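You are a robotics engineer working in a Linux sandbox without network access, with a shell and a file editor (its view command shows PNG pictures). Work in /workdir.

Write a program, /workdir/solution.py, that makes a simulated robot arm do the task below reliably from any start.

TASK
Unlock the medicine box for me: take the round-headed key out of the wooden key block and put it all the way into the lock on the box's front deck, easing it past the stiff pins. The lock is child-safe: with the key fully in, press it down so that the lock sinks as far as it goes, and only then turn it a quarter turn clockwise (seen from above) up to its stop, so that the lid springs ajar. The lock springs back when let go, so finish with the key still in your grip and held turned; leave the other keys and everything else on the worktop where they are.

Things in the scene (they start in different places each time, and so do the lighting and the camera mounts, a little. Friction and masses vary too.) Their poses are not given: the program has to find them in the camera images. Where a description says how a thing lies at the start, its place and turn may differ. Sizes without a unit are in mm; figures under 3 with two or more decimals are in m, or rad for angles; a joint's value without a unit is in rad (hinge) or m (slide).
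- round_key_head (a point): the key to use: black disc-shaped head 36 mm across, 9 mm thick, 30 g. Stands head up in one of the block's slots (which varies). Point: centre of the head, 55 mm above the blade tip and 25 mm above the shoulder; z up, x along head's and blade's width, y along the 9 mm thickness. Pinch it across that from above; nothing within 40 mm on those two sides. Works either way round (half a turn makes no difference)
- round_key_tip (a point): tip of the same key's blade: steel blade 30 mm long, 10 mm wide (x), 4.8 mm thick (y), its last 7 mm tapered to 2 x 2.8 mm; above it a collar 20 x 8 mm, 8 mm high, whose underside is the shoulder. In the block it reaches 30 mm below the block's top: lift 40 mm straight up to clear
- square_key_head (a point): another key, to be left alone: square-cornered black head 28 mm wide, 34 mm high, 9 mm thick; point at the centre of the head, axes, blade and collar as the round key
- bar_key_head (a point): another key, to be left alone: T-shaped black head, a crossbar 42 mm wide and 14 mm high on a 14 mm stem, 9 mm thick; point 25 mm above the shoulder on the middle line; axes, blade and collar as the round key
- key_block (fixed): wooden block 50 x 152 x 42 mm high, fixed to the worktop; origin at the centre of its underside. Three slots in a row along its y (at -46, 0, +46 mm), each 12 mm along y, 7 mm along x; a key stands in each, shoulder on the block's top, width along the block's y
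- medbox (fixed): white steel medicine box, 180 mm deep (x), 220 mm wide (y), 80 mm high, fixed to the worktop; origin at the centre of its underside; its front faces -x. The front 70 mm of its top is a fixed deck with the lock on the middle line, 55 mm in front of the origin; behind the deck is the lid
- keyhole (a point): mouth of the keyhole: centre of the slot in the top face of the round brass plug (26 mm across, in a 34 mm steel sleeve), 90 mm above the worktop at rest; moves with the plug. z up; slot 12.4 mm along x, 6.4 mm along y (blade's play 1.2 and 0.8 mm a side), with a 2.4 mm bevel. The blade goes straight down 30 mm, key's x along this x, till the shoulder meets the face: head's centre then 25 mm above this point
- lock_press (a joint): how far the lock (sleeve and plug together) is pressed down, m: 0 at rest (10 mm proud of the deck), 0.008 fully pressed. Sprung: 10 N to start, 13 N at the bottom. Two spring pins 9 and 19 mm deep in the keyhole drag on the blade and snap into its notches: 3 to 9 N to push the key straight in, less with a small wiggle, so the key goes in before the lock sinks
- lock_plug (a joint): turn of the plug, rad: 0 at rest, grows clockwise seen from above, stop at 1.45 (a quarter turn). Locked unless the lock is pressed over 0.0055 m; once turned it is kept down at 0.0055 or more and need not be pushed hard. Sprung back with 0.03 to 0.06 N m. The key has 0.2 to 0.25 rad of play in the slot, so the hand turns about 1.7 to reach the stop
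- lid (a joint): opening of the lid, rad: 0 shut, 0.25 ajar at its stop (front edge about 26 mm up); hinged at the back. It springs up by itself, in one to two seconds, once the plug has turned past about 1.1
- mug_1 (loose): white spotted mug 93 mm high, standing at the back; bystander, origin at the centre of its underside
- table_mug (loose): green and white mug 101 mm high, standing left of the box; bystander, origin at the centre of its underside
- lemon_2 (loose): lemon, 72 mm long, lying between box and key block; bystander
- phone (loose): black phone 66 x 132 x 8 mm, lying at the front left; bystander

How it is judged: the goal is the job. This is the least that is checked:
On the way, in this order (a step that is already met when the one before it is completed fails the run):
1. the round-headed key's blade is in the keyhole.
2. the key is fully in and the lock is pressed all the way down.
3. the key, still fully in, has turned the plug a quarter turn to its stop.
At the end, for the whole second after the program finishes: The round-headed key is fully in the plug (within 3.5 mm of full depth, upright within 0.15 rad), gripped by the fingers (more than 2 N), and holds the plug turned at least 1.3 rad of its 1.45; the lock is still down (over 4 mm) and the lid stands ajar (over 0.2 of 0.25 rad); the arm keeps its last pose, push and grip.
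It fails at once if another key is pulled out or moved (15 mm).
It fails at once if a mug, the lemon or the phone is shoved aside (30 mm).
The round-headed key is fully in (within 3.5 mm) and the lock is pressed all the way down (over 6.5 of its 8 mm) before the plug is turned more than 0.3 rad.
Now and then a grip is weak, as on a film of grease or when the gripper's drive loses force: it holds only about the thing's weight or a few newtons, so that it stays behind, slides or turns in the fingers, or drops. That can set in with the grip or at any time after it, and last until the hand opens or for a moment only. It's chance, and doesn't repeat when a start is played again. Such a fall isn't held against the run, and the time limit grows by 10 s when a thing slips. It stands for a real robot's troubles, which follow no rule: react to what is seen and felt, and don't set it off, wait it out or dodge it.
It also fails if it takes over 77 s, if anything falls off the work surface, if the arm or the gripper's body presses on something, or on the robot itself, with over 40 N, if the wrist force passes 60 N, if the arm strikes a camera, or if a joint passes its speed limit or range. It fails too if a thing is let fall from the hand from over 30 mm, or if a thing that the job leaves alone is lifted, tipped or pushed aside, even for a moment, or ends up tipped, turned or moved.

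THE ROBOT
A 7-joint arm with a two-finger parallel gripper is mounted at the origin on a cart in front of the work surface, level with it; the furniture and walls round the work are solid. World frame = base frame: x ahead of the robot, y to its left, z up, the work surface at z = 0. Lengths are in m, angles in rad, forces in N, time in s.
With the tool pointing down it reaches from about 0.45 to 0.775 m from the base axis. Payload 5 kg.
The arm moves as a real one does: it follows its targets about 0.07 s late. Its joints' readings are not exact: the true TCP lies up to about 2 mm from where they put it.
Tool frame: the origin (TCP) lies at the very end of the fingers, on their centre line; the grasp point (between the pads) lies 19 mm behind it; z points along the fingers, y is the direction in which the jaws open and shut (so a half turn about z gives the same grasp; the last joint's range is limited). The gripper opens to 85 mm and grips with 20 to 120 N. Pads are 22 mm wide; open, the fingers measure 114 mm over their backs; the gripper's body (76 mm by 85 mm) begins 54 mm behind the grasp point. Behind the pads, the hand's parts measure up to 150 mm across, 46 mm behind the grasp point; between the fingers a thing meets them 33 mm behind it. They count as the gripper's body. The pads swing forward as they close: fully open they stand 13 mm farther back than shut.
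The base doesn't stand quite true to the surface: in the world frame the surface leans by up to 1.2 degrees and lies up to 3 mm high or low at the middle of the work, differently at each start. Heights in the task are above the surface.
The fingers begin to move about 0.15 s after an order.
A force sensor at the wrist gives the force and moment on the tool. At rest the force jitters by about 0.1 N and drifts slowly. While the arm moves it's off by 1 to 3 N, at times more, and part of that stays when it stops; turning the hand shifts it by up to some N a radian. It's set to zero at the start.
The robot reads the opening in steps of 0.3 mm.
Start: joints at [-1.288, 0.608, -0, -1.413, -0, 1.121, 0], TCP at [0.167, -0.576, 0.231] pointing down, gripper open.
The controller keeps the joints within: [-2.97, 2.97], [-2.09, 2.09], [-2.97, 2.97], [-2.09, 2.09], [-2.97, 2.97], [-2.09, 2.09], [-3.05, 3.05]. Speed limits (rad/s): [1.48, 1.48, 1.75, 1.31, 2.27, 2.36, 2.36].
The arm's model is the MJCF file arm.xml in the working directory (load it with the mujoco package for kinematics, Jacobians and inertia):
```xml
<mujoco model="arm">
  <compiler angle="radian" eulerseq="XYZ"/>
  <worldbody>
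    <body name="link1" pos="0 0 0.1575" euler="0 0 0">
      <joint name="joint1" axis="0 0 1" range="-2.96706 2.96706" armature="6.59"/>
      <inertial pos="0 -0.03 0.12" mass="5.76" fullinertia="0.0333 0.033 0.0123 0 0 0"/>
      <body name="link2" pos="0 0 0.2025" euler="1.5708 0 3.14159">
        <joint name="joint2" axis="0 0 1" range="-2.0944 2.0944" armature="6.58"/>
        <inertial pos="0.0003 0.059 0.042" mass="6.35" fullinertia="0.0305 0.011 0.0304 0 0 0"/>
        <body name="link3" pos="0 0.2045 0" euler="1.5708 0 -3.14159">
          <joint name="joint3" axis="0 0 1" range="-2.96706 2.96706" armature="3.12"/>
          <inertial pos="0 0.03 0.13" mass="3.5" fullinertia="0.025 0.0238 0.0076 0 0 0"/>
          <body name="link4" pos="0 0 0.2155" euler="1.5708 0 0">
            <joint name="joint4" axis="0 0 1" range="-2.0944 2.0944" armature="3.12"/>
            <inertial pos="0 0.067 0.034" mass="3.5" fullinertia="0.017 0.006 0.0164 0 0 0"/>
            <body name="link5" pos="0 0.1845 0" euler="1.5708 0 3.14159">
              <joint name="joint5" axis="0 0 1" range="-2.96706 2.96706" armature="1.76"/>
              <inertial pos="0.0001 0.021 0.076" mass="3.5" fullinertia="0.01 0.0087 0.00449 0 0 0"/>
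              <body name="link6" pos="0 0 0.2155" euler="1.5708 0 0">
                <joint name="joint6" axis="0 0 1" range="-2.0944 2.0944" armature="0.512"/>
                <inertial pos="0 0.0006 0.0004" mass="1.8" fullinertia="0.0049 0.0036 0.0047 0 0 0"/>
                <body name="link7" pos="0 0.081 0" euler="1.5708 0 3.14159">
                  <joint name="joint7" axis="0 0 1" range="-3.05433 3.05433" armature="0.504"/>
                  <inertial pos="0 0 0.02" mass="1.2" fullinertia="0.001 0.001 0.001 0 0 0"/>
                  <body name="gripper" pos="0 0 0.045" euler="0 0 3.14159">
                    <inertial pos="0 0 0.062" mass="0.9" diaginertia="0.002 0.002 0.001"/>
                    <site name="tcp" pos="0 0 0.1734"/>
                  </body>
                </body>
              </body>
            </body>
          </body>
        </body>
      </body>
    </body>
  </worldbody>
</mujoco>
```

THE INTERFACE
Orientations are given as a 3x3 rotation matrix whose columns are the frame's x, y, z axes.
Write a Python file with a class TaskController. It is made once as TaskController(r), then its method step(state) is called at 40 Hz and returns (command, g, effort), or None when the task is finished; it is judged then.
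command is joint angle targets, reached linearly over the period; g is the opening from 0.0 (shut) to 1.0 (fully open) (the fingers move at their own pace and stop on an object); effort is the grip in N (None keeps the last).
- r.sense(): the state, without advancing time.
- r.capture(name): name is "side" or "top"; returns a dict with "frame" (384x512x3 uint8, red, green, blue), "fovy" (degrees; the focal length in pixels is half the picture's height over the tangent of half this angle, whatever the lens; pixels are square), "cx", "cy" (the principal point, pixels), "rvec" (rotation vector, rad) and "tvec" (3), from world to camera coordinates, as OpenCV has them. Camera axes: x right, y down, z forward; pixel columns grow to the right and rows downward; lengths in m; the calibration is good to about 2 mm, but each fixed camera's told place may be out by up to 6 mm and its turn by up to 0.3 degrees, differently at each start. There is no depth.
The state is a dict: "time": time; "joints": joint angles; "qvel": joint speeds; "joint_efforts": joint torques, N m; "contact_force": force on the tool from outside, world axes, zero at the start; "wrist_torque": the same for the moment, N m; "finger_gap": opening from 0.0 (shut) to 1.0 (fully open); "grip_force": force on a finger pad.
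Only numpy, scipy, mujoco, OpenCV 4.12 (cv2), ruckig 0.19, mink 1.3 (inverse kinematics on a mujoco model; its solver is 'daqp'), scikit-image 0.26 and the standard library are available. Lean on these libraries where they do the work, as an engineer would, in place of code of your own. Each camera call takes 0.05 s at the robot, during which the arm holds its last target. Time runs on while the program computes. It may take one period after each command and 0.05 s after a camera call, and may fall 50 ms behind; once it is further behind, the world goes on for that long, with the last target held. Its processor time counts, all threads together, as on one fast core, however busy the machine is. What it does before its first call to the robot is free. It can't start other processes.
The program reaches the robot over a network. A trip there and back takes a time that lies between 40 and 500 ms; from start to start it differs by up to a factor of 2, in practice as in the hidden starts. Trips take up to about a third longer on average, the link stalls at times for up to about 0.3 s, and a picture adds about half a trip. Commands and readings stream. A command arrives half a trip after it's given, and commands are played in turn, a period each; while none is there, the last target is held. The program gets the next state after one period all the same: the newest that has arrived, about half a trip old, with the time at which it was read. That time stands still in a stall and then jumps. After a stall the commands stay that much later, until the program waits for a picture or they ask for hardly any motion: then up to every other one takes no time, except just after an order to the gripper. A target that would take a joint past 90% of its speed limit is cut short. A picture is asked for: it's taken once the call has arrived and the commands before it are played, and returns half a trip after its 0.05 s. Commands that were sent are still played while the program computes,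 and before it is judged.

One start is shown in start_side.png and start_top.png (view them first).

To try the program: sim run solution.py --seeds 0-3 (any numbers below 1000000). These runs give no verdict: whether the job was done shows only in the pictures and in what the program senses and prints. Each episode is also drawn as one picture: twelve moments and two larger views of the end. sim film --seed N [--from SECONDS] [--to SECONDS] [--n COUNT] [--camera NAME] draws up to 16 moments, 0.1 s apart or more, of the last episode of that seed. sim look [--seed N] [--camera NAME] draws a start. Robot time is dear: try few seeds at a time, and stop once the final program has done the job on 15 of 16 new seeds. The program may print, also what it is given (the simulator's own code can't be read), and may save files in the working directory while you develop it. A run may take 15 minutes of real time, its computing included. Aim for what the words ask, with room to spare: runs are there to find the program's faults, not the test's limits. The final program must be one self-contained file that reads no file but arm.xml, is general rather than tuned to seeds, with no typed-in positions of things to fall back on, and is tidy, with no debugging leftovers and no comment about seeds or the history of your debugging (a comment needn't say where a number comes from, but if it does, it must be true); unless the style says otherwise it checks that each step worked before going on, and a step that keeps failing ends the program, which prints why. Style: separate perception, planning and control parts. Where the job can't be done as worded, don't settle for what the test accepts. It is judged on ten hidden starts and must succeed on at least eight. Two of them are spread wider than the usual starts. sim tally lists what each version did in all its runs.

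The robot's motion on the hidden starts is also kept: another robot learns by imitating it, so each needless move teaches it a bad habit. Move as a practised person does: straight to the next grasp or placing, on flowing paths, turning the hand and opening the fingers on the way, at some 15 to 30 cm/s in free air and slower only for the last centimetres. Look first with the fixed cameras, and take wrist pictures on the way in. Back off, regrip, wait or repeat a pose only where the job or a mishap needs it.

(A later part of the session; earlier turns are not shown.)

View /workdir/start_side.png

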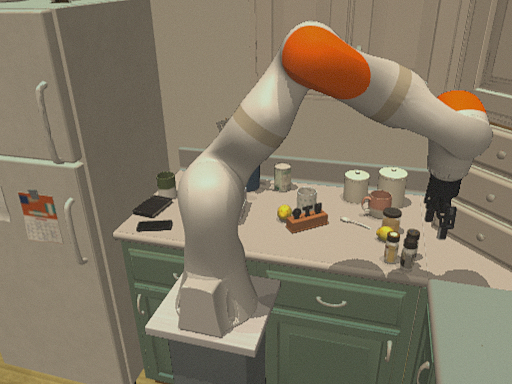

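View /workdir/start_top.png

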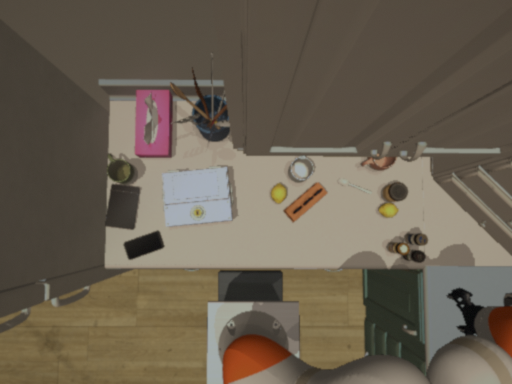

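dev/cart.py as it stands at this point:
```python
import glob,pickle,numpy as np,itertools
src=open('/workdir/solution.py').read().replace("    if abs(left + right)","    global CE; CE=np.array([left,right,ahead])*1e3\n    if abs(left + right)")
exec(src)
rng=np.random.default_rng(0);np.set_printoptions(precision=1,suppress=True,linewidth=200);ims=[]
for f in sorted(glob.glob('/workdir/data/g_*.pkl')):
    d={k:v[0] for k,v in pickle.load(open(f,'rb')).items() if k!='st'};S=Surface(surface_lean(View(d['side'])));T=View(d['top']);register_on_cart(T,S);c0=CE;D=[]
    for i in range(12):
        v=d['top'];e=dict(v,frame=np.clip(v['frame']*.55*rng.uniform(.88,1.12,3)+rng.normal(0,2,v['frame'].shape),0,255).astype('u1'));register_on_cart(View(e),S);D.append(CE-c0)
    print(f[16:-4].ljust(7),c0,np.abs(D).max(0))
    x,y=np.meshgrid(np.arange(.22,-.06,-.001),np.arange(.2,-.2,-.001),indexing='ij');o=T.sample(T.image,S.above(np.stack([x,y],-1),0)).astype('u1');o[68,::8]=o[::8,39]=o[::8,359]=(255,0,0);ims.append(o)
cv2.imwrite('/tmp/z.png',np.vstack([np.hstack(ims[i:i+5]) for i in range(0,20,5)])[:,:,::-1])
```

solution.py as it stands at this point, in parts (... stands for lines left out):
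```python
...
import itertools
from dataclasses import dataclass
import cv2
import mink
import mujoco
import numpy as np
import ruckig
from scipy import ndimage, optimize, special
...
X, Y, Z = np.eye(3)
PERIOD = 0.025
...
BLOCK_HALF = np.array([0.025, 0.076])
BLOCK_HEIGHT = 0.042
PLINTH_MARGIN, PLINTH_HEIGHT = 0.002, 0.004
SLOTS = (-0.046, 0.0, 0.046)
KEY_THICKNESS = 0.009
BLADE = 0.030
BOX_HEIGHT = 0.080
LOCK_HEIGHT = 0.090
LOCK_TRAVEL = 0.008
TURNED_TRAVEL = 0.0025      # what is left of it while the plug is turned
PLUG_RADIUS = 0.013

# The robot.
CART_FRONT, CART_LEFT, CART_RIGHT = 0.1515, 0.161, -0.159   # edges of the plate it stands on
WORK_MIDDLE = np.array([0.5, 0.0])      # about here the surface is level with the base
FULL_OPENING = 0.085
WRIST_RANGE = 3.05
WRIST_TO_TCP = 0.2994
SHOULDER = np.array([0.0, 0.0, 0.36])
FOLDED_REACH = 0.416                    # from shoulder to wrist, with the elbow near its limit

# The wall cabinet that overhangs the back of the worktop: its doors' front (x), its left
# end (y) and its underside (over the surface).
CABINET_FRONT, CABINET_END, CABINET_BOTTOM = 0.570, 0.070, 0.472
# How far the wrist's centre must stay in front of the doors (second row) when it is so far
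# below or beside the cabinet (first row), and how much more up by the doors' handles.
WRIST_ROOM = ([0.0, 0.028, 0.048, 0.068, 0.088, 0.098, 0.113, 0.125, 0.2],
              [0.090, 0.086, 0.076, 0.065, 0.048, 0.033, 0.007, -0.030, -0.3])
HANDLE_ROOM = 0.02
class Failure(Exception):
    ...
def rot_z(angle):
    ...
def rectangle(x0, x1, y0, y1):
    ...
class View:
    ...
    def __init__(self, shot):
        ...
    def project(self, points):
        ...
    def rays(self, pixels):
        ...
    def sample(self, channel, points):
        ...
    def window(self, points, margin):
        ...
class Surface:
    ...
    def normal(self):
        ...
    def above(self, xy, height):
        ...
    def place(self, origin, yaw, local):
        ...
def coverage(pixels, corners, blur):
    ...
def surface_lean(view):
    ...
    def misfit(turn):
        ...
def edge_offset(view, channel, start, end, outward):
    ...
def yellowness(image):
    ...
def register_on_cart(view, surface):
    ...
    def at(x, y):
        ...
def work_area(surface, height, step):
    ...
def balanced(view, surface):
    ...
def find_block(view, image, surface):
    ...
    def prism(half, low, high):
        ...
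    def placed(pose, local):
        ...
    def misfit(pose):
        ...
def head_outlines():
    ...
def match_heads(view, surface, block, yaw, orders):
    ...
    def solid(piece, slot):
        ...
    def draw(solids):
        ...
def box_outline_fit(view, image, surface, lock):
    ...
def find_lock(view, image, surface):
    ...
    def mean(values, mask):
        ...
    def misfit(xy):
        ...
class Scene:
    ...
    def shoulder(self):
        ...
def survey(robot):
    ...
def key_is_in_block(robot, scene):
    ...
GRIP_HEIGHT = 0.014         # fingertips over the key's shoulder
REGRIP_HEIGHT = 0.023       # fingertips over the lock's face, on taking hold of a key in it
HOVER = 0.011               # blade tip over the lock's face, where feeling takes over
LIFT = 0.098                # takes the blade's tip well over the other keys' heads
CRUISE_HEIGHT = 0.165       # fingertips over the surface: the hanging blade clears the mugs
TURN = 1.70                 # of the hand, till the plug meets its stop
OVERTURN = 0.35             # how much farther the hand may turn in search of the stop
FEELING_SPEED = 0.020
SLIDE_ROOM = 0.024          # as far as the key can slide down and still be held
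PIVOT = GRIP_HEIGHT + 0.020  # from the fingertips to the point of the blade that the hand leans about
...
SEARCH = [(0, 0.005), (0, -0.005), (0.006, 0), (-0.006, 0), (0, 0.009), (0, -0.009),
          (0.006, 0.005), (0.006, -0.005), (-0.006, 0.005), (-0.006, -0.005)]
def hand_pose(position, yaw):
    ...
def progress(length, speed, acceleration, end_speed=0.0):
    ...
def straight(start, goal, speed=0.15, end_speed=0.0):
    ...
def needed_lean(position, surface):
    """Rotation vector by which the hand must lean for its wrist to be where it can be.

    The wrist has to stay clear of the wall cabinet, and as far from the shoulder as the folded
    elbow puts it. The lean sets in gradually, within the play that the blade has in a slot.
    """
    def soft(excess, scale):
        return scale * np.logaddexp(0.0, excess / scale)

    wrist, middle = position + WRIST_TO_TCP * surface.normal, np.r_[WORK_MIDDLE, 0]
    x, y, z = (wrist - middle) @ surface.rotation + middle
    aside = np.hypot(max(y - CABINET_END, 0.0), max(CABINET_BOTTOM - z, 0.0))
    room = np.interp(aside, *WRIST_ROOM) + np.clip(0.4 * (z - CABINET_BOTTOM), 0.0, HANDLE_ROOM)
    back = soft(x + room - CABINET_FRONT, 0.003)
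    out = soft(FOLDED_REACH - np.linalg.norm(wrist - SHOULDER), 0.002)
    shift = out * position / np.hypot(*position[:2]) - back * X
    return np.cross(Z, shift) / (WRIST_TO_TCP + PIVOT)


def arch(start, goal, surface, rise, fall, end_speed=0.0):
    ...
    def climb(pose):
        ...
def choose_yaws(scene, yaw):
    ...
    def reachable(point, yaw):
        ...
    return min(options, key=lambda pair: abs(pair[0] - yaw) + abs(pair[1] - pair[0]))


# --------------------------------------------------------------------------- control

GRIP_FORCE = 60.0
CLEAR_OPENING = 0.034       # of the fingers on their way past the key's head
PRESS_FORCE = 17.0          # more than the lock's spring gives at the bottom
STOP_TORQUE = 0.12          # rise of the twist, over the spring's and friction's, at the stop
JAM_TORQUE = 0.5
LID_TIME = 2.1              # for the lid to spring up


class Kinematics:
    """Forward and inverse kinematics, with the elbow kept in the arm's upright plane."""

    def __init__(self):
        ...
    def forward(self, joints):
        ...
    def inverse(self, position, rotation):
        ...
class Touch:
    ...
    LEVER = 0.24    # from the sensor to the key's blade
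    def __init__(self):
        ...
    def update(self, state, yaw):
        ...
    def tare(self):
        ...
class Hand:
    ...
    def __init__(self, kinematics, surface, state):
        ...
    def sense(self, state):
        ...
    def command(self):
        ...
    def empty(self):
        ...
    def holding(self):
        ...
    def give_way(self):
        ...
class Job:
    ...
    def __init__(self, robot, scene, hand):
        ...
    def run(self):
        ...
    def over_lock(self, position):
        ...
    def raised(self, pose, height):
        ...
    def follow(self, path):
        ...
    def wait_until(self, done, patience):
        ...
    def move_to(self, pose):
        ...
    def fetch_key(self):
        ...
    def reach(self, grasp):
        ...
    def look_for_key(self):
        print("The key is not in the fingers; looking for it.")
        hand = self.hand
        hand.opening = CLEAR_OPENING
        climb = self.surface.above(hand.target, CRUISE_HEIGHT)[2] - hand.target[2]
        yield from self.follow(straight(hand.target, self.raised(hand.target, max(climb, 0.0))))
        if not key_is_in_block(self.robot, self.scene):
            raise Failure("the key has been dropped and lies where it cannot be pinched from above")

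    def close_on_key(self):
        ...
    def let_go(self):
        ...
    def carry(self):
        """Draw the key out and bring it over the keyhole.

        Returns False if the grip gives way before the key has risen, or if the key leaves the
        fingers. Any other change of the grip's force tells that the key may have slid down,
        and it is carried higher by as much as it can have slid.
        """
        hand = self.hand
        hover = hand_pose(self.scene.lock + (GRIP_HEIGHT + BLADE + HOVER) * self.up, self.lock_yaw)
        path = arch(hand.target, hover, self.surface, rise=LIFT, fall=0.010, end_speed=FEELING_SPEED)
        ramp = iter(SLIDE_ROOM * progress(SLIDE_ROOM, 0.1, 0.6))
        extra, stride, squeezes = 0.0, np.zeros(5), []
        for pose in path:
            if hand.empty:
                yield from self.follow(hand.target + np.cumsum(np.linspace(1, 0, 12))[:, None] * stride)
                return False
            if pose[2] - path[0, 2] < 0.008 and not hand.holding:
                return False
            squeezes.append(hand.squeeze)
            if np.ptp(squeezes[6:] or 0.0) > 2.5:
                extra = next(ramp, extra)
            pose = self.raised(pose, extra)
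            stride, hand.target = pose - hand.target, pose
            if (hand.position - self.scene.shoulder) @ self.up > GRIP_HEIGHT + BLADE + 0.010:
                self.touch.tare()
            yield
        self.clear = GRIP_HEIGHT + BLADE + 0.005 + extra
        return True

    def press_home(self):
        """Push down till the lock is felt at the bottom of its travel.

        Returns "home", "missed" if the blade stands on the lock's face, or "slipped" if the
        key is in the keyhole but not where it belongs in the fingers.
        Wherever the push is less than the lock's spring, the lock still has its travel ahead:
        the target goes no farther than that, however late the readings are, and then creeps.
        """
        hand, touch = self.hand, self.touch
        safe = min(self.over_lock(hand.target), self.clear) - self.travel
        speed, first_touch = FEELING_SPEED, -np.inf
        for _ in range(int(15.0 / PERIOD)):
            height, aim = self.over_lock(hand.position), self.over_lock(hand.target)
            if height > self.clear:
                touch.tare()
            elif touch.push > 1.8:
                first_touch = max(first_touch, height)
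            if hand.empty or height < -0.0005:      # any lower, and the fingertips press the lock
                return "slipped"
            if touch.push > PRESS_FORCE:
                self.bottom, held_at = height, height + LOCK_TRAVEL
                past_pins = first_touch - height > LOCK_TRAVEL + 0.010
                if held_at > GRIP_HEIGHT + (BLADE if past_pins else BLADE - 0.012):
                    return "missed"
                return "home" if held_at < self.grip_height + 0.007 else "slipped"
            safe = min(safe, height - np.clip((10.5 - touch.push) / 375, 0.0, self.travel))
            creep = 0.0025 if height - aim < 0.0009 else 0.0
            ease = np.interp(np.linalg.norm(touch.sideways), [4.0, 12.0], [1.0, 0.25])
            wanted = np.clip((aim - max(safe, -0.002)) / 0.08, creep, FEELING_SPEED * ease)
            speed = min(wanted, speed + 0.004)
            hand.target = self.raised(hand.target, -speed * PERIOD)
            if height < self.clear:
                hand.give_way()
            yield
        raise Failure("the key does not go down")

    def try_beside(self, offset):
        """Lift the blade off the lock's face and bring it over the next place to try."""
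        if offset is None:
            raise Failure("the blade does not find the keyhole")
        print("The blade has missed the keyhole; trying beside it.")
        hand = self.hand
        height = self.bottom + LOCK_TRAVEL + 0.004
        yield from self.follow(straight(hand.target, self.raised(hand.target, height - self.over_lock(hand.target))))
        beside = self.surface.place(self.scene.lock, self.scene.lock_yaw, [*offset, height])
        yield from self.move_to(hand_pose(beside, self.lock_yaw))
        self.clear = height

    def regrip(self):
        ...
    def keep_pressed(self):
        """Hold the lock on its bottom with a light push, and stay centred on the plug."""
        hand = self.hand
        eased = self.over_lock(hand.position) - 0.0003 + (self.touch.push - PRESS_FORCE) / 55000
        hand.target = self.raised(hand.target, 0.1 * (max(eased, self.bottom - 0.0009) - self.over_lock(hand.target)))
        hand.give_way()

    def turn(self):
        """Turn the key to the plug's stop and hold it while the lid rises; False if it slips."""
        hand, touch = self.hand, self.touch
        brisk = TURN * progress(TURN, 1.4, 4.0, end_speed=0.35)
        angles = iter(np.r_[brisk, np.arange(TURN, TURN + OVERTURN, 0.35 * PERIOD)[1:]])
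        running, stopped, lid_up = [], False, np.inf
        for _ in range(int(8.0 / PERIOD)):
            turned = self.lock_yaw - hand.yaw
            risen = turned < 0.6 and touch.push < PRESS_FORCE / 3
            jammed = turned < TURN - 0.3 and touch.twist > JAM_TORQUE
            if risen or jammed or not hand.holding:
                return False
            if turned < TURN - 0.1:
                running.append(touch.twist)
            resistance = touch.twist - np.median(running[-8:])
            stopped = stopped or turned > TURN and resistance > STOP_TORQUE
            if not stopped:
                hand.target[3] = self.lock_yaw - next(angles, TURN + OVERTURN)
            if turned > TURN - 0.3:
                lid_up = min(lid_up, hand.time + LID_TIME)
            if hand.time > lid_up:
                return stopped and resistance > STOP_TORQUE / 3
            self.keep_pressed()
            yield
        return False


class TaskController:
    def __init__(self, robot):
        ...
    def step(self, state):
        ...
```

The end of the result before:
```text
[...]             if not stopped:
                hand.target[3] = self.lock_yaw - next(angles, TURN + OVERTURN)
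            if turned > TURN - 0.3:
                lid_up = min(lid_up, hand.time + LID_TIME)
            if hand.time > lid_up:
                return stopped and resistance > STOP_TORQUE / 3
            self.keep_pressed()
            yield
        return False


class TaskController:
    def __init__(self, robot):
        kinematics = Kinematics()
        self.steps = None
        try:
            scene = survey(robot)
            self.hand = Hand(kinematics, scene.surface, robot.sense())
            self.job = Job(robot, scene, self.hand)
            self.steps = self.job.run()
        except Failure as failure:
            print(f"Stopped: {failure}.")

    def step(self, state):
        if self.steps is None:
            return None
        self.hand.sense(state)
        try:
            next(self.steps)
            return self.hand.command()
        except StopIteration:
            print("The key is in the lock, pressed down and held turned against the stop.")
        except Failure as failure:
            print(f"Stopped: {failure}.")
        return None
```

```bash
cd /workdir; python - <<'E'
exec(open('dev/ed.py').read())
rep("""            if height > self.clear:
                touch.tare()
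            elif touch.push > 1.8:
                first_touch = max(first_touch, height)
""","""            load = np.linalg.norm(touch.sideways)
            if height > self.clear and touch.push < 1.2 and load < 1.5:
                touch.tare()
            elif height < self.clear and touch.push > 1.8:
                first_touch = max(first_touch, height)
""")
rep("""            ease = np.interp(np.linalg.norm(touch.sideways), [4.0, 12.0], [1.0, 0.25])
""","""            ease = np.interp(load, [4.0, 12.0], [1.0, 0.25])
""")
rep("""            if height < self.clear:
                hand.give_way()
""","""            if height < self.clear + 0.005:
                hand.give_way()
""")
rep("""            safe = min(safe, height - np.clip((10.5 - touch.push) / 375, 0.0, self.travel))
""","""            give = np.clip((NEAR_BOTTOM_FORCE - touch.push) / LOCK_STIFFNESS, 0.0, self.travel)
            safe = min(safe, height - give)
""")
rep("""PRESS_FORCE = 17.0 ""","""LOCK_STIFFNESS = 375.0      # of its spring
ARM_STIFFNESS = 55000.0     # up and down
NEAR_BOTTOM_FORCE = 10.5    # safely less than the lock's spring gives at the bottom
PRESS_FORCE = 17.0 """)
rep("""        eased = self.over_lock(hand.position) - 0.0003 + (self.touch.push - PRESS_FORCE) / 55000
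        hand.target = self.raised(hand.target, 0.1 * (max(eased, self.bottom - 0.0009) - self.over_lock(hand.target)))
""","""        eased = self.over_lock(hand.position) - 0.0003 + (self.touch.push - PRESS_FORCE) / ARM_STIFFNESS
        wanted = max(eased, self.bottom - 0.0009)
        hand.target = self.raised(hand.target, 0.1 * (wanted - self.over_lock(hand.target)))
""")
rep("""        yield from self.follow(straight(hand.target, self.raised(hand.target, height - self.over_lock(hand.target))))
""","""        lifted = self.raised(hand.target, height - self.over_lock(hand.target))
        yield from self.follow(straight(hand.target, lifted))
""")
rep("            if hand.time > lid_up:\n","            if hand.time > lid_up and (stopped or turned > TURN + OVERTURN - 0.02):\n")
rep("and lies where it cannot be pinched from above","and is not back in the block")
rep("JAM_TORQUE = 0.5\n","JAM_TORQUE = 0.5            # a twist like this, early in the turn, means a locked plug\n")
rep("""                yield from self.follow(hand.target + np.cumsum(np.linspace(1, 0, 12))[:, None] * stride)
""","""                braking = hand.target + np.cumsum(np.linspace(1, 0, 12))[:, None] * stride
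                yield from self.follow(braking)
""")
between("# The robot.","# The wall cabinet","""# The robot, and the edges of the cart's top plate that it stands on.
FULL_OPENING = 0.085
WRIST_RANGE = 3.05
WRIST_TO_TCP = 0.2994
ARM_SHOULDER = np.array([0.0, 0.0, 0.36])
FOLDED_REACH = 0.416        # from shoulder to wrist, with the elbow near its limit
CART_FRONT, CART_LEFT, CART_RIGHT = 0.1515, 0.161, -0.159
WORK_MIDDLE = np.array([0.5, 0.0])      # about here the surface is level with the base

""")
rep("wrist - SHOULDER","wrist - ARM_SHOULDER")
save()
E
awk 'length>110{print FILENAME": "FNR}' solution.py; sed -n 300,470p solution.py; sim run solution.py --seeds 100-107 | grep -v drawn
```

```text
solution.py: 291
solution.py: 508
    step = 0.002
    grid = work_area(surface, LOCK_HEIGHT, step)
    brass = yellowness(image)
    radius = step * np.hypot(*np.mgrid[-16:17, -16:17])
    disc, ring = radius < PLUG_RADIUS, (radius > 0.018) & (radius < 0.032)
    flat = view.sample(brass, grid)

    def mean(values, mask):
        return cv2.filter2D(values, -1, mask / mask.sum())

    around = mean(flat, ring)
    score = mean(flat, disc) - around - 2 * np.sqrt(np.abs(mean(flat ** 2, ring) - around ** 2))
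    peaks = np.flatnonzero((score == ndimage.maximum_filter(score, 15)) & (score > 0.02))
    spots = grid.reshape(-1, 3)[peaks[np.argsort(-score.flat[peaks])[:4]]]
    fits = [box_outline_fit(view, image, surface, spot)[0] for spot in spots]
    if max(fits, default=0.0) < 0.08:
        raise Failure("the lock is not in sight")
    lock = spots[np.argmax(fits)]

    patch, pixels = view.window(lock, 8)
    rays, seen = view.rays(pixels), brass[patch].ravel()
    on_face = (view.origin + rays * (lock[2] - view.origin[2]) / rays[..., 2:]).reshape(-1, 3)[:, :2]

    def misfit(xy):
        r = np.linalg.norm(on_face - xy, axis=1)
        layers = np.c_[special.ndtr((PLUG_RADIUS - r) / 0.0025), special.ndtr((0.026 - r) / 0.0025),
                       np.exp(-(r / 0.006) ** 2), np.ones_like(r)]
        return layers @ np.linalg.lstsq(layers, seen, rcond=None)[0] - seen

    lock = surface.above(optimize.least_squares(misfit, lock[:2], x_scale=0.001).x, LOCK_HEIGHT)
    return lock, box_outline_fit(view, image, surface, lock)[1]


@dataclass
class Scene:
    """Where the things of the job are."""
    surface: Surface
    block: np.ndarray
    block_yaw: float
    heads: tuple
    lock: np.ndarray
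    lock_yaw: float

    @property
    def shoulder(self):
        """The round key's shoulder, as the key stands in the block."""
        slot = SLOTS[self.heads.index("round")]
        return self.surface.place(self.block, self.block_yaw, [0.0, slot, BLOCK_HEIGHT])


def survey(robot):
    top, side = View(robot.capture("top")), View(robot.capture("side"))
    surface = Surface(surface_lean(side))
    register_on_cart(top, surface)
    image = balanced(top, surface)
    block, block_yaw = find_block(top, image, surface)
    heads = match_heads(side, surface, block, block_yaw, itertools.permutations(head_outlines()))
    return Scene(surface, block, block_yaw, heads, *find_lock(top, image, surface))


def key_is_in_block(robot, scene):
    without = tuple(None if name == "round" else name for name in scene.heads)
    return "round" in match_heads(View(robot.capture("side")), scene.surface, scene.block,
                                  scene.block_yaw, [scene.heads, without])


# --------------------------------------------------------------------------- planning
# A hand pose is (x, y, z, yaw, trim); trim goes from 0, plumb, to 1, square to the surface.

GRIP_HEIGHT = 0.014         # fingertips over the key's shoulder
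REGRIP_HEIGHT = 0.023       # fingertips over the lock's face, on taking hold of a key in it
HOVER = 0.011               # blade tip over the lock's face, where feeling takes over
LIFT = 0.098                # takes the blade's tip well over the other keys' heads
CRUISE_HEIGHT = 0.165       # fingertips over the surface: the hanging blade clears the mugs
TURN = 1.70                 # of the hand, till the plug meets its stop
OVERTURN = 0.35             # how much farther the hand may turn in search of the stop
FEELING_SPEED = 0.020
SLIDE_ROOM = 0.024          # as far as the key can slide down and still be held
PIVOT = GRIP_HEIGHT + 0.020  # from the fingertips to the point of the blade that the hand leans about

# Tried in turn when the blade misses the keyhole: (along, across) the slot.
SEARCH = [(0, 0.005), (0, -0.005), (0.006, 0), (-0.006, 0), (0, 0.009), (0, -0.009),
          (0.006, 0.005), (0.006, -0.005), (-0.006, 0.005), (-0.006, -0.005)]


def hand_pose(position, yaw):
    return np.r_[position, yaw, 1.0]


def progress(length, speed, acceleration, end_speed=0.0):
    """Share of a jerk-limited move that is done after each period."""
    if length < 1e-5:
        return np.ones(1)
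    move, trajectory = ruckig.InputParameter(1), ruckig.Trajectory(1)
    move.current_position, move.target_position = [0.0], [length]
    move.target_velocity = [end_speed]
    move.max_velocity, move.max_acceleration, move.max_jerk = [speed], [acceleration], [7 * acceleration]
    ruckig.Ruckig(1).calculate(move, trajectory)
    times = np.linspace(0, trajectory.duration, int(np.ceil(trajectory.duration / PERIOD)) + 1)[1:]
    return np.array([trajectory.at_time(t)[0][0] for t in times]) / length


def straight(start, goal, speed=0.15, end_speed=0.0):
    """Poses along a line; a radian of turn counts as a tenth of a metre."""
    length = max(np.linalg.norm(goal[:3] - start[:3]), 0.1 * abs(goal[3] - start[3]))
    return start + progress(length, speed, 0.6, end_speed)[:, None] * (goal - start)


def needed_lean(position, surface):
    """Rotation vector by which the hand must lean for its wrist to be where it can be.

    The wrist has to stay clear of the wall cabinet, and as far from the shoulder as the folded
    elbow puts it. The lean sets in gradually, within the play that the blade has in a slot.
    """
    def soft(excess, scale):
        return scale * np.logaddexp(0.0, excess / scale)

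    wrist, middle = position + WRIST_TO_TCP * surface.normal, np.r_[WORK_MIDDLE, 0]
    x, y, z = (wrist - middle) @ surface.rotation + middle
    aside = np.hypot(max(y - CABINET_END, 0.0), max(CABINET_BOTTOM - z, 0.0))
    room = np.interp(aside, *WRIST_ROOM) + np.clip(0.4 * (z - CABINET_BOTTOM), 0.0, HANDLE_ROOM)
    back = soft(x + room - CABINET_FRONT, 0.003)
    out = soft(FOLDED_REACH - np.linalg.norm(wrist - ARM_SHOULDER), 0.002)
    shift = out * position / np.hypot(*position[:2]) - back * X
    return np.cross(Z, shift) / (WRIST_TO_TCP + PIVOT)


def arch(start, goal, surface, rise, fall, end_speed=0.0):
    """Poses of one flowing move: up, across at cruising height, and down.

    It strays less than a centimetre sideways in the first `rise` metres up, and not at all
    in the last `fall` metres down.
    """
    def climb(pose):
        """The way up to cruising height and the speed for it: less where the hand has to lean."""
        height = max(surface.above(pose, CRUISE_HEIGHT)[2] - pose[2], 0.0)
        top = pose + height * np.r_[surface.normal, 0, 0]
        lean = np.linalg.norm(needed_lean(top[:3], surface))
        return top, height, np.interp(lean, [0.03, 0.2], [0.18, 0.08])

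    (first, up, up_speed), (second, down, down_speed) = climb(start), climb(goal)
    turn = second[3] - first[3]
    swing = np.arctan2(second[1], second[0]) - np.arctan2(first[1], first[0])
    across = max(np.linalg.norm(second[:3] - first[:3]), 0.16 * abs(turn), 0.16 * abs(turn - swing))
    shares = [progress(up, up_speed, 0.6), progress(across, 0.28, 0.7),
              progress(down, down_speed, 0.6, end_speed)]
    leave = max(np.searchsorted(shares[0] * up, rise) - np.searchsorted(shares[1] * across, 0.01), 0)
    descend = max(leave + len(shares[1]) - np.searchsorted(shares[2] * down, down - fall), leave)
    ticks = np.arange(max(len(shares[0]), leave + len(shares[1]), descend + len(shares[2])))
    done = np.array([np.interp(ticks - begin, np.arange(len(share)), share, left=0.0)
                     for begin, share in zip((0, leave, descend), shares)])
    path = start + done.T @ np.diff([start, first, second, goal], axis=0)

    # Bow the path outward where it would pass nearer the base than the arm can fold.
    radius, bow = np.hypot(path[:, 0], path[:, 1]), 4 * done[1] * (1 - done[1])
    short = min(FOLDED_REACH + 0.01, radius[0], radius[-1]) - radius
    path[:, :2] *= (1 + bow * max(np.max(short / (bow + 0.1)), 0.0) / radius)[:, None]
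    return path


def choose_yaws(scene, yaw):
    """Yaws of the hand at the block and at the lock: least turning within the wrist's range."""
    def reachable(point, yaw):
        return abs(np.arctan2(point[1], point[0]) - yaw) < WRIST_RANGE - 0.05

    halves = np.pi * np.arange(-2, 3)
    options = [(at_block, at_lock)
               for at_block in scene.block_yaw + np.pi / 2 + halves if reachable(scene.shoulder, at_block)
               for at_lock in scene.lock_yaw + halves
               if reachable(scene.lock, at_lock) and reachable(scene.lock, at_lock - TURN - OVERTURN)]
    return min(options, key=lambda pair: abs(pair[0] - yaw) + abs(pair[1] - pair[0]))
seed 100: ran (14.52 s, 0.17 s of it while the program computed)
  peaks (forces smoothed over 0.04 s; joint_speed as a share of its limit): {'wrist_N': 24.66, 'joint_speed': 0.59}
  printed:
    The key is in the lock, pressed down and held turned against the stop.
seed 101: ran (14.2 s, 0.22 s of it while the program computed)
  peaks (forces smoothed over 0.04 s; joint_speed as a share of its limit): {'wrist_N': 24.45, 'joint_speed': 0.59}
  printed:
    The key is in the lock, pressed down and held turned against the stop.
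seed 102: ran (15.06 s, 0.27 s of it while the program computed)
  peaks (forces smoothed over 0.04 s; joint_speed as a share of its limit): {'wrist_N': 25.78, 'joint_speed': 0.59}
  printed:
    The key is in the lock, pressed down and held turned against the stop.
seed 103: ran (15.1 s, 0.17 s of it while the program computed)
  peaks (forces smoothed over 0.04 s; joint_speed as a share of its limit): {'wrist_N': 25.7, 'joint_speed': 0.59}
  printed:
    The key is in the lock, pressed down and held turned against the stop.
seed 104: ran (14.64 s, 0.18 s of it while the program computed)
  peaks (forces smoothed over 0.04 s; joint_speed as a share of its limit): {'wrist_N': 25.08, 'joint_speed': 0.59}
  printed:
    The key is in the lock, pressed down and held turned against the stop.
seed 105: ran (14.52 s, 0.17 s of it while the program computed)
  peaks (forces smoothed over 0.04 s; joint_speed as a share of its limit): {'wrist_N': 26.47, 'joint_speed': 0.59}
  printed:
    The key is in the lock, pressed down and held turned against the stop.
seed 106: ran (15.52 s, 0.18 s of it while the program computed)
  peaks (forces smoothed over 0.04 s; joint_speed as a share of its limit): {'wrist_N': 27.31, 'joint_speed': 0.59}
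  printed:
    The key is in the lock, pressed down and held turned against the stop.
seed 107: ran (14.62 s, 0.18 s of it while the program computed)
  peaks (forces smoothed over 0.04 s; joint_speed as a share of its limit): {'wrist_N': 27.76, 'joint_speed': 0.59}
  printed:
    The key is in the lock, pressed down and held turned against the stop.
8 run
```

```bash
cd /workdir; ls pics | grep _10; cat > dev/ends.py <<'E'
import cv2,glob,sys,numpy as np
T=[]
for s in sys.argv[1:]:
    f=sorted(glob.glob(f'pics/film_*_{s}.png'))[-1];a=cv2.imread(f)
    t=cv2.resize(a[820:990,130:510],None,fx=1.5,fy=1.5,interpolation=2);u=cv2.resize(a[860:962,850:1022],(430,255),interpolation=2)
    c=np.hstack([t,u]);cv2.putText(c,s,(5,20),0,.7,(0,255,255),2);T.append(c)
cv2.imwrite('/tmp/z.png',np.vstack([np.hstack(T[i:i+2]) for i in range(0,len(T),2)]))
E
python dev/ends.py 100 101 102 103 104 105 106 107
```

View /tmp/z.png

```text
film_37_10.png
film_56_100.png
film_56_101.png
film_56_102.png
film_56_103.png
film_56_104.png
film_56_105.png
film_56_106.png
film_56_107.png
```

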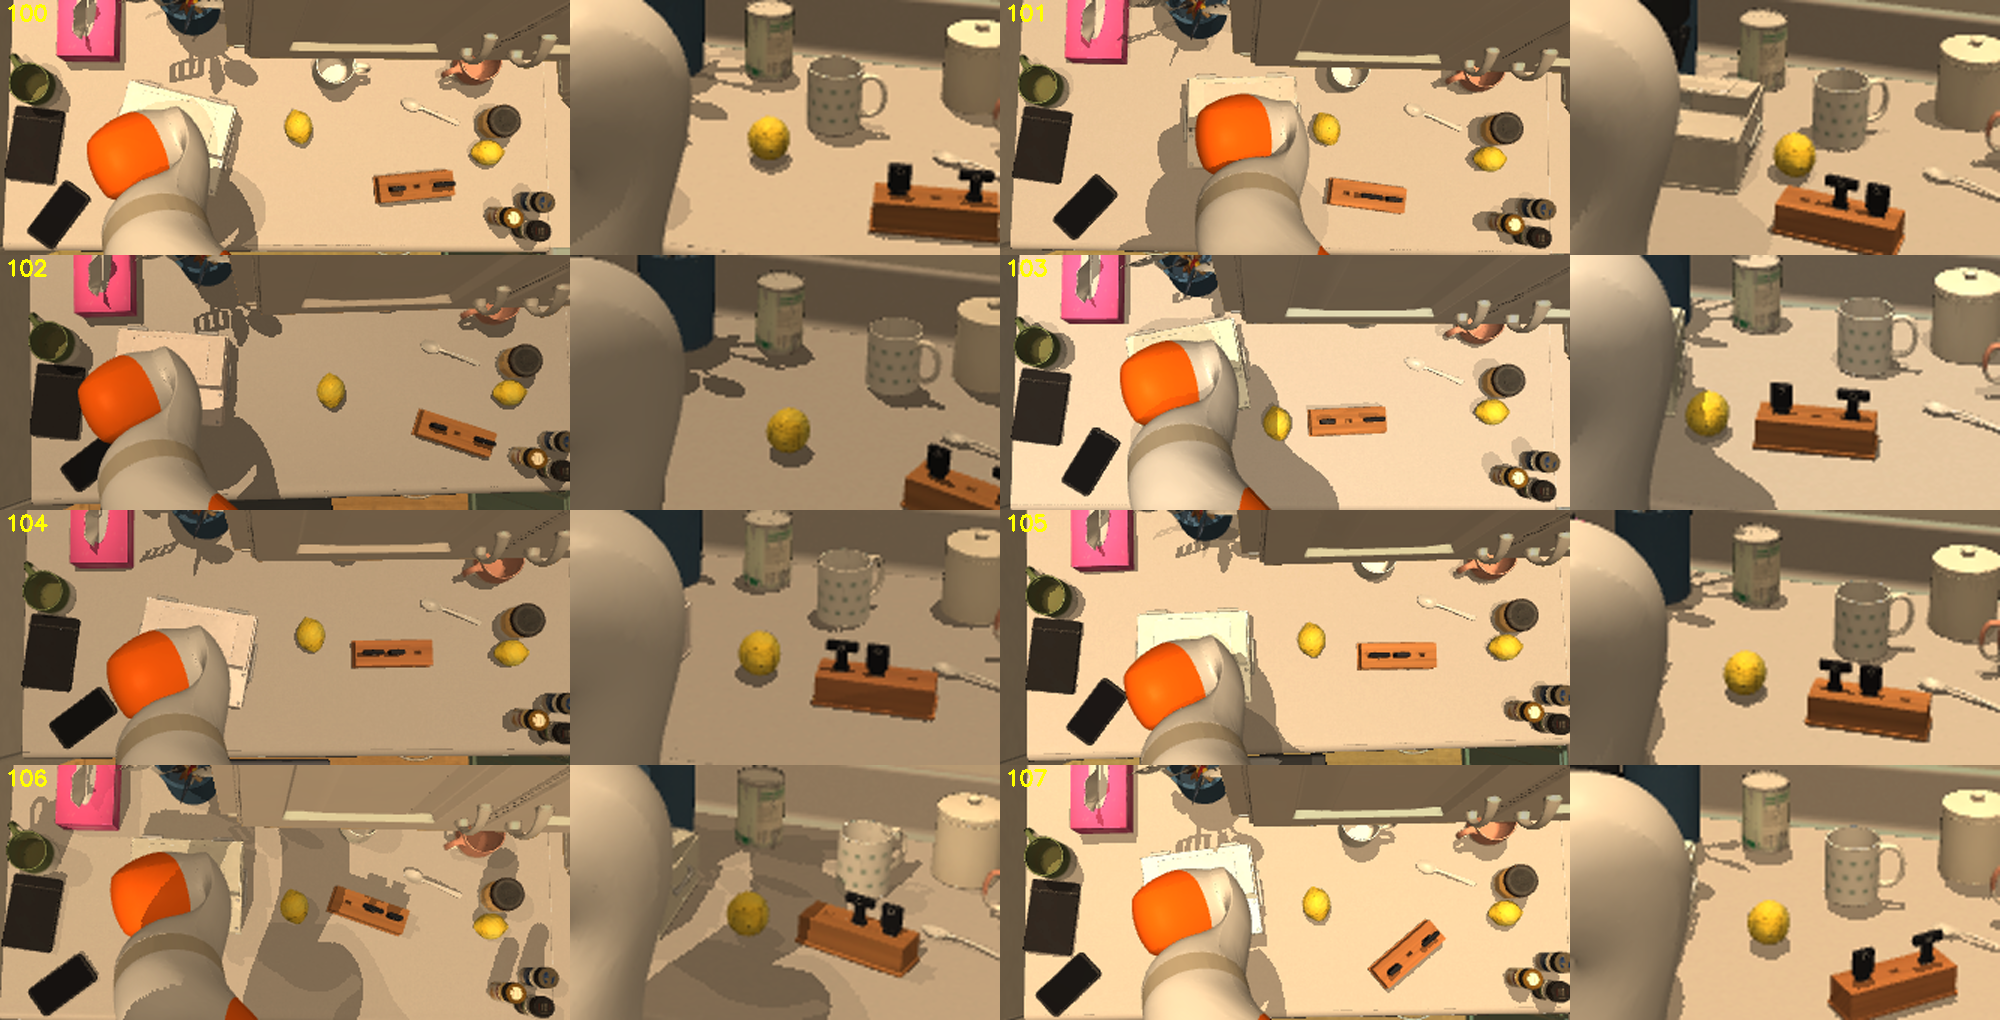

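```bash
cd /workdir; sim film --seed 101 --from 10.2 --to 14.2 --n 12 --camera side; python -c "
import cv2,glob,os
f=max(glob.glob('pics/part_*_101.png'),key=os.path.getmtime);print(f,cv2.imread(f).shape)"
```

```text
picture: /workdir/pics/part_3_101.png
pics/part_3_101.png (675, 1200, 3)
```

```bash
cd /workdir; python -c "
import cv2,numpy as np
a=cv2.imread('pics/part_3_101.png');T=[]
for r in range(3):
  for c in range(4):
    t=a[r*225:r*225+225,c*300:c*300+300];u=cv2.resize(t[95:140,130:185],None,fx=8,fy=8,interpolation=2);u[:28,:160]=cv2.resize(t[:14,:80],None,fx=2,fy=2);T.append(u)
cv2.imwrite('/tmp/z.png',np.vstack([np.hstack(T[i:i+4]) for i in (0,4,8)]))"
```

View /tmp/z.png

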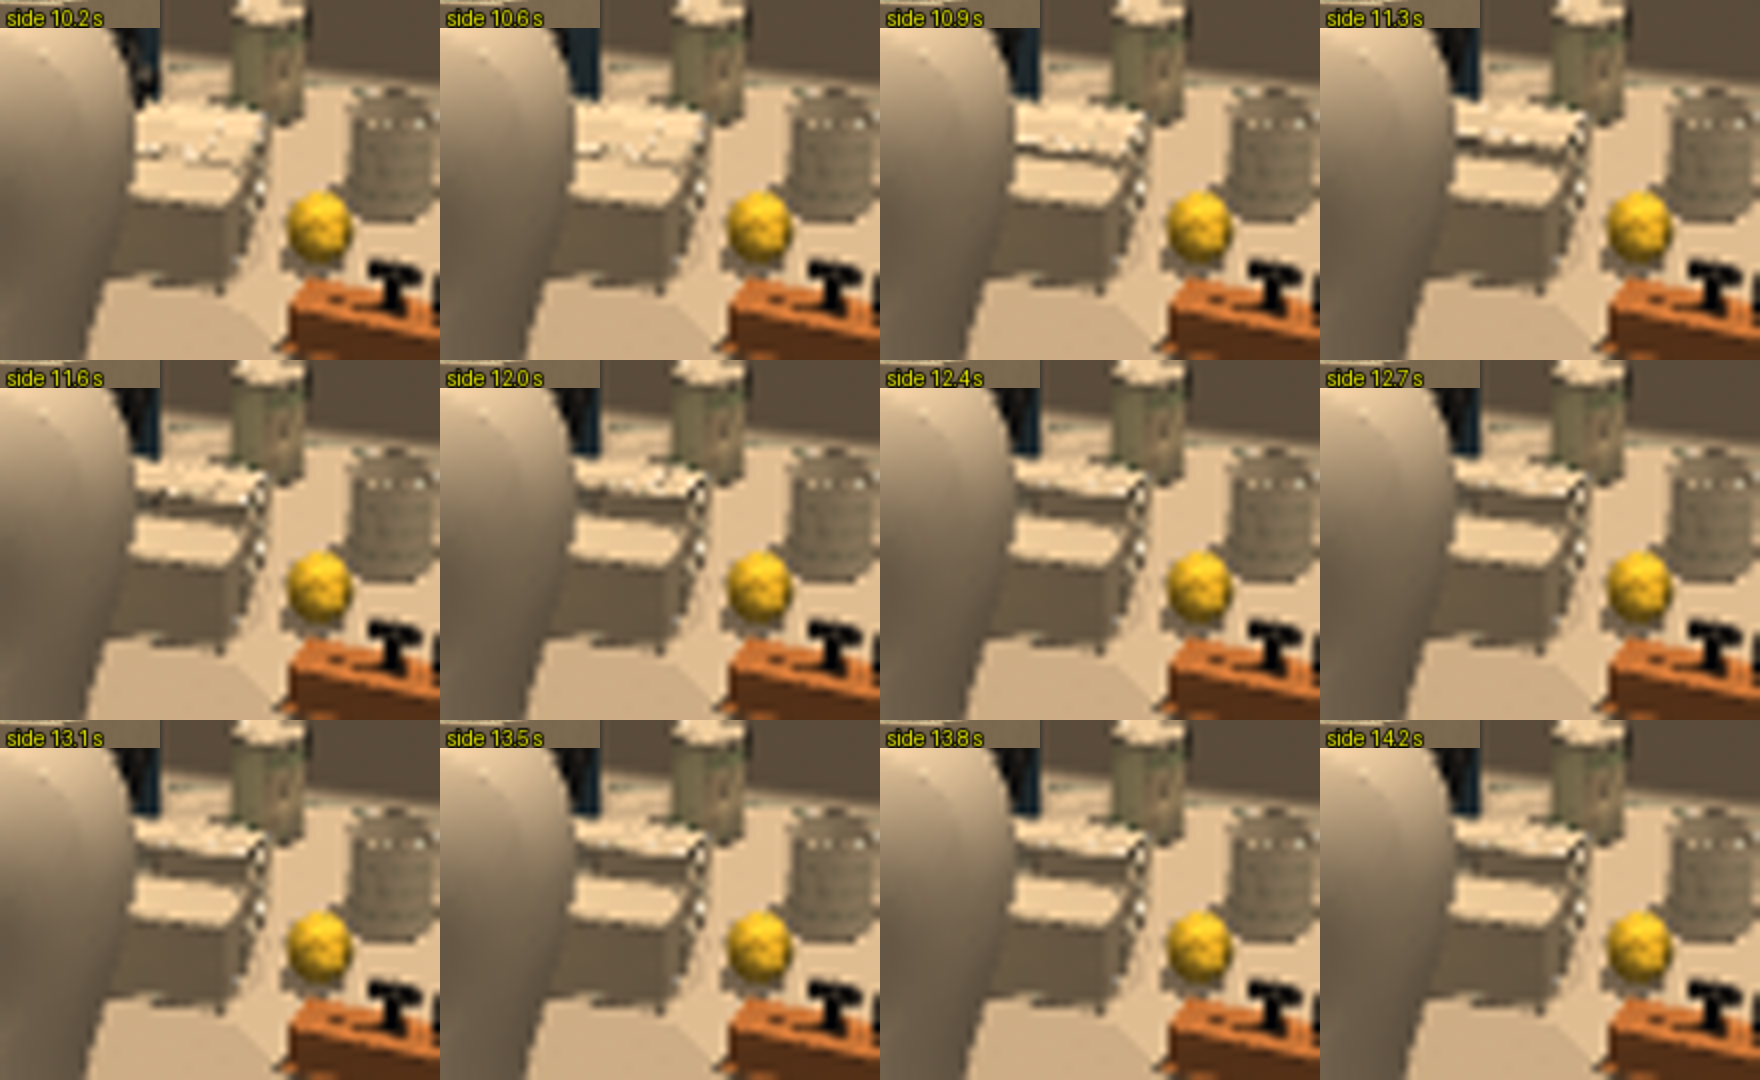

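```bash
cd /workdir; sim run solution.py --seeds 108-115 | grep -v drawn; python dev/ends.py 108 109 110 111 112 113 114 115
```

View /tmp/z.png

```text
seed 108: ran (14.86 s, 0.17 s of it while the program computed)
  peaks (forces smoothed over 0.04 s; joint_speed as a share of its limit): {'wrist_N': 25.15, 'joint_speed': 0.59}
  printed:
    The key is in the lock, pressed down and held turned against the stop.
seed 109: ran (14.57 s, 0.17 s of it while the program computed)
  peaks (forces smoothed over 0.04 s; joint_speed as a share of its limit): {'wrist_N': 26.96, 'joint_speed': 0.59}
  printed:
    The key is in the lock, pressed down and held turned against the stop.
seed 110: ran (14.45 s, 0.14 s of it while the program computed)
  peaks (forces smoothed over 0.04 s; joint_speed as a share of its limit): {'wrist_N': 27.8, 'joint_speed': 0.59}
  printed:
    The key is in the lock, pressed down and held turned against the stop.
seed 111: ran (14.65 s, 0.1 s of it while the program computed)
  peaks (forces smoothed over 0.04 s; joint_speed as a share of its limit): {'wrist_N': 28.11, 'joint_speed': 0.59}
  printed:
    The key is in the lock, pressed down and held turned against the stop.
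seed 112: ran (14.25 s, 0.14 s of it while the program computed)
  peaks (forces smoothed over 0.04 s; joint_speed as a share of its limit): {'wrist_N': 24.34, 'joint_speed': 0.59}
  printed:
    The key is in the lock, pressed down and held turned against the stop.
seed 113: ran (14.96 s, 0.19 s of it while the program computed)
  peaks (forces smoothed over 0.04 s; joint_speed as a share of its limit): {'wrist_N': 27.64, 'joint_speed': 0.59}
  printed:
    The key is in the lock, pressed down and held turned against the stop.
seed 114: ran (14.26 s, 0.17 s of it while the program computed)
  peaks (forces smoothed over 0.04 s; joint_speed as a share of its limit): {'wrist_N': 24.07, 'joint_speed': 0.59}
  printed:
    The key is in the lock, pressed down and held turned against the stop.
seed 115: ran (14.68 s, 0.19 s of it while the program computed)
  peaks (forces smoothed over 0.04 s; joint_speed as a share of its limit): {'wrist_N': 23.06, 'joint_speed': 0.59}
  printed:
    The key is in the lock, pressed down and held turned against the stop.
8 run
```

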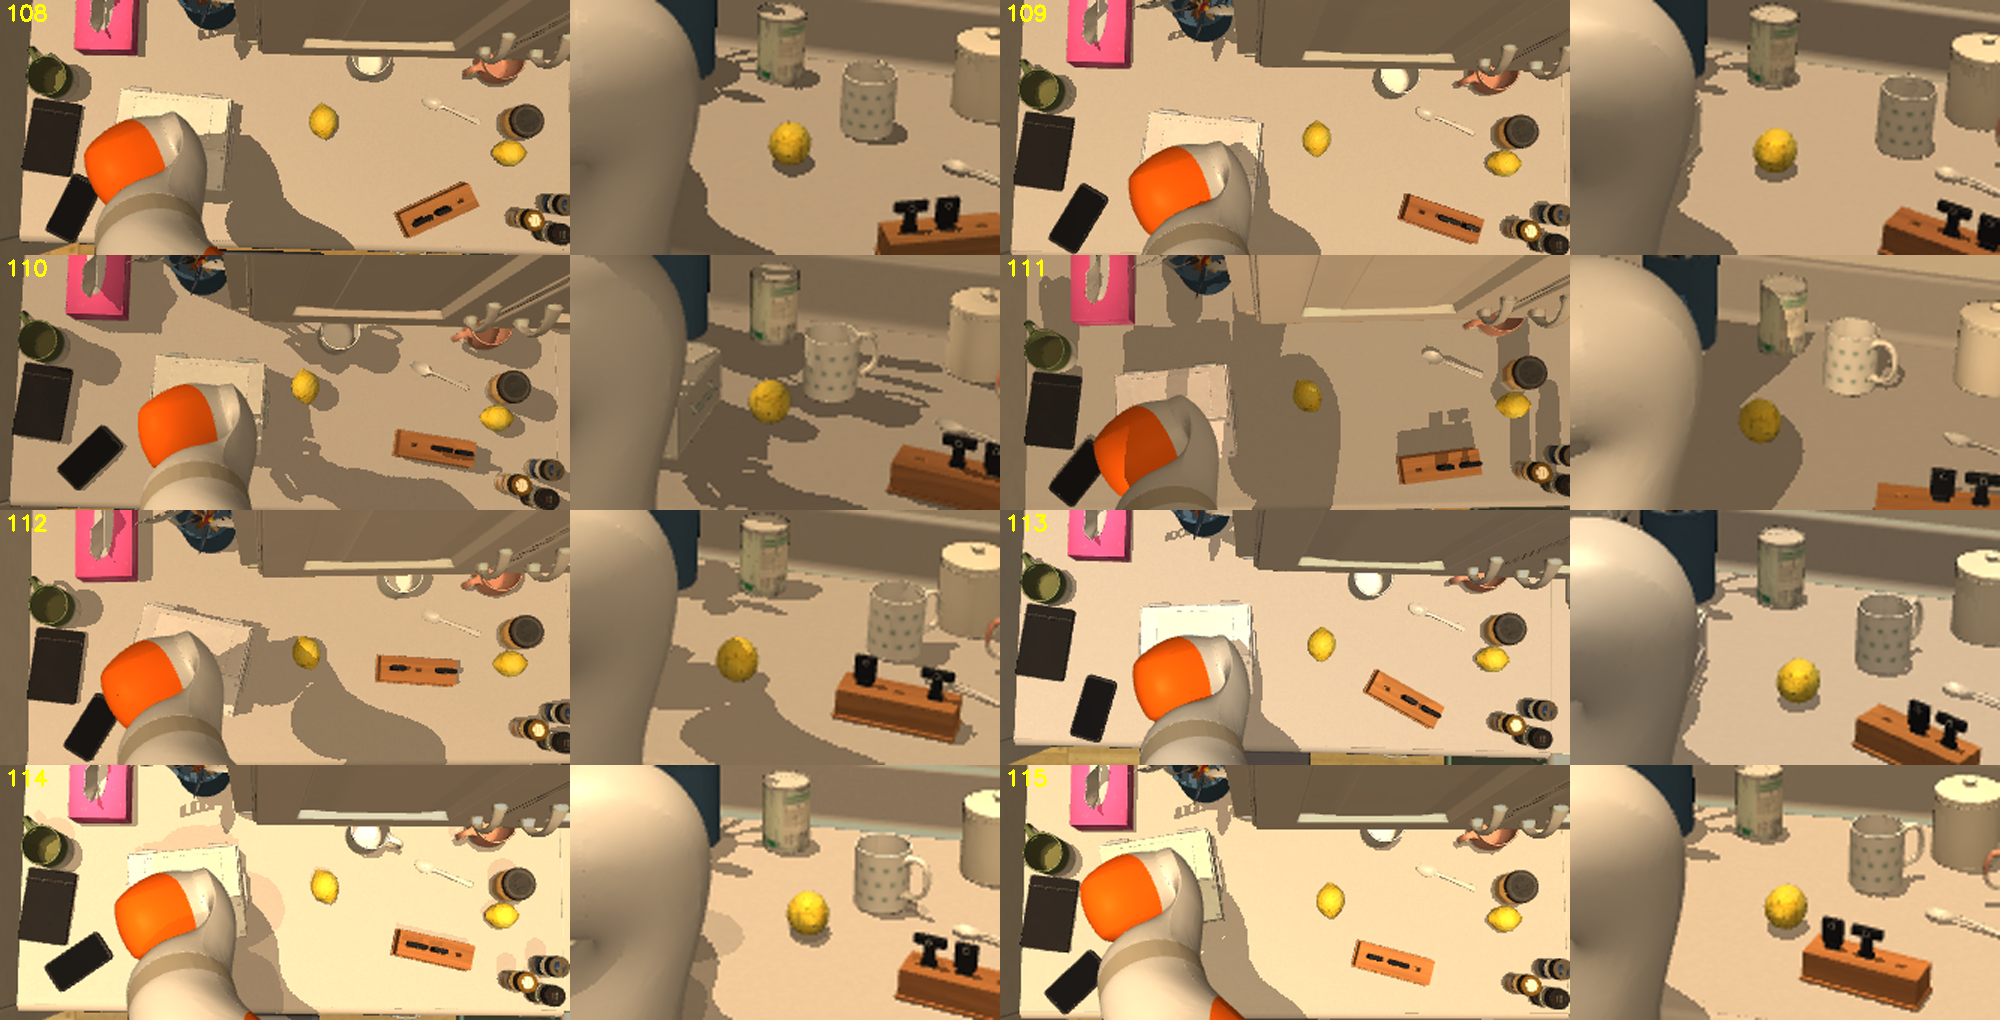

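```bash
cd /workdir; sim tally; grep -n -i -E "seed|debug|pickle|open\(" solution.py; wc -l solution.py
```

```text
version 1, dev/grab.py: 4 runs, on seeds 0-3; peak wrist force 0 N, highest fall 0 mm, largest shift of a thing to be left alone 0 mm
version 2, dev/grab.py: 16 runs, on seeds 4-19; peak wrist force 0 N, highest fall 0 mm, largest shift of a thing to be left alone 0 mm
version 3, dev/try0.py: 1 runs, on seeds 0; peak wrist force 53 N, highest fall 0 mm, largest shift of a thing to be left alone 0 mm
version 4, dev/try.py: 4 runs, on seeds 0-3; peak wrist force 25 N, highest fall 0 mm, largest shift of a thing to be left alone 0 mm
version 5, dev/try.py: 4 runs, on seeds 1-2,13,16; peak wrist force 29 N, highest fall 0 mm, largest shift of a thing to be left alone 1 mm
version 6, dev/try.py: 8 runs, on seeds 4-11; peak wrist force 27 N, highest fall 0 mm, largest shift of a thing to be left alone 0 mm
version 7, dev/inj.py: 4 runs, on seeds 0,2-4; peak wrist force 64 N, highest fall 0 mm, largest shift of a thing to be left alone 0 mm
version 8, dev/inj.py: 1 runs, on seeds 3; peak wrist force 64 N, highest fall 0 mm, largest shift of a thing to be left alone 0 mm
version 9, dev/inj.py: 5 runs, on seeds 0,2-5; peak wrist force 61 N, highest fall 5 mm, largest shift of a thing to be left alone 0 mm
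version 10, dev/inj.py: 1 runs, on seeds 3; peak wrist force 25 N, highest fall 0 mm, largest shift of a thing to be left alone 0 mm
version 11, solution.py as it stands: 16 runs, on seeds 100-115; peak wrist force 28 N, highest fall 0 mm, largest shift of a thing to be left alone 0 mm
863 solution.py
```

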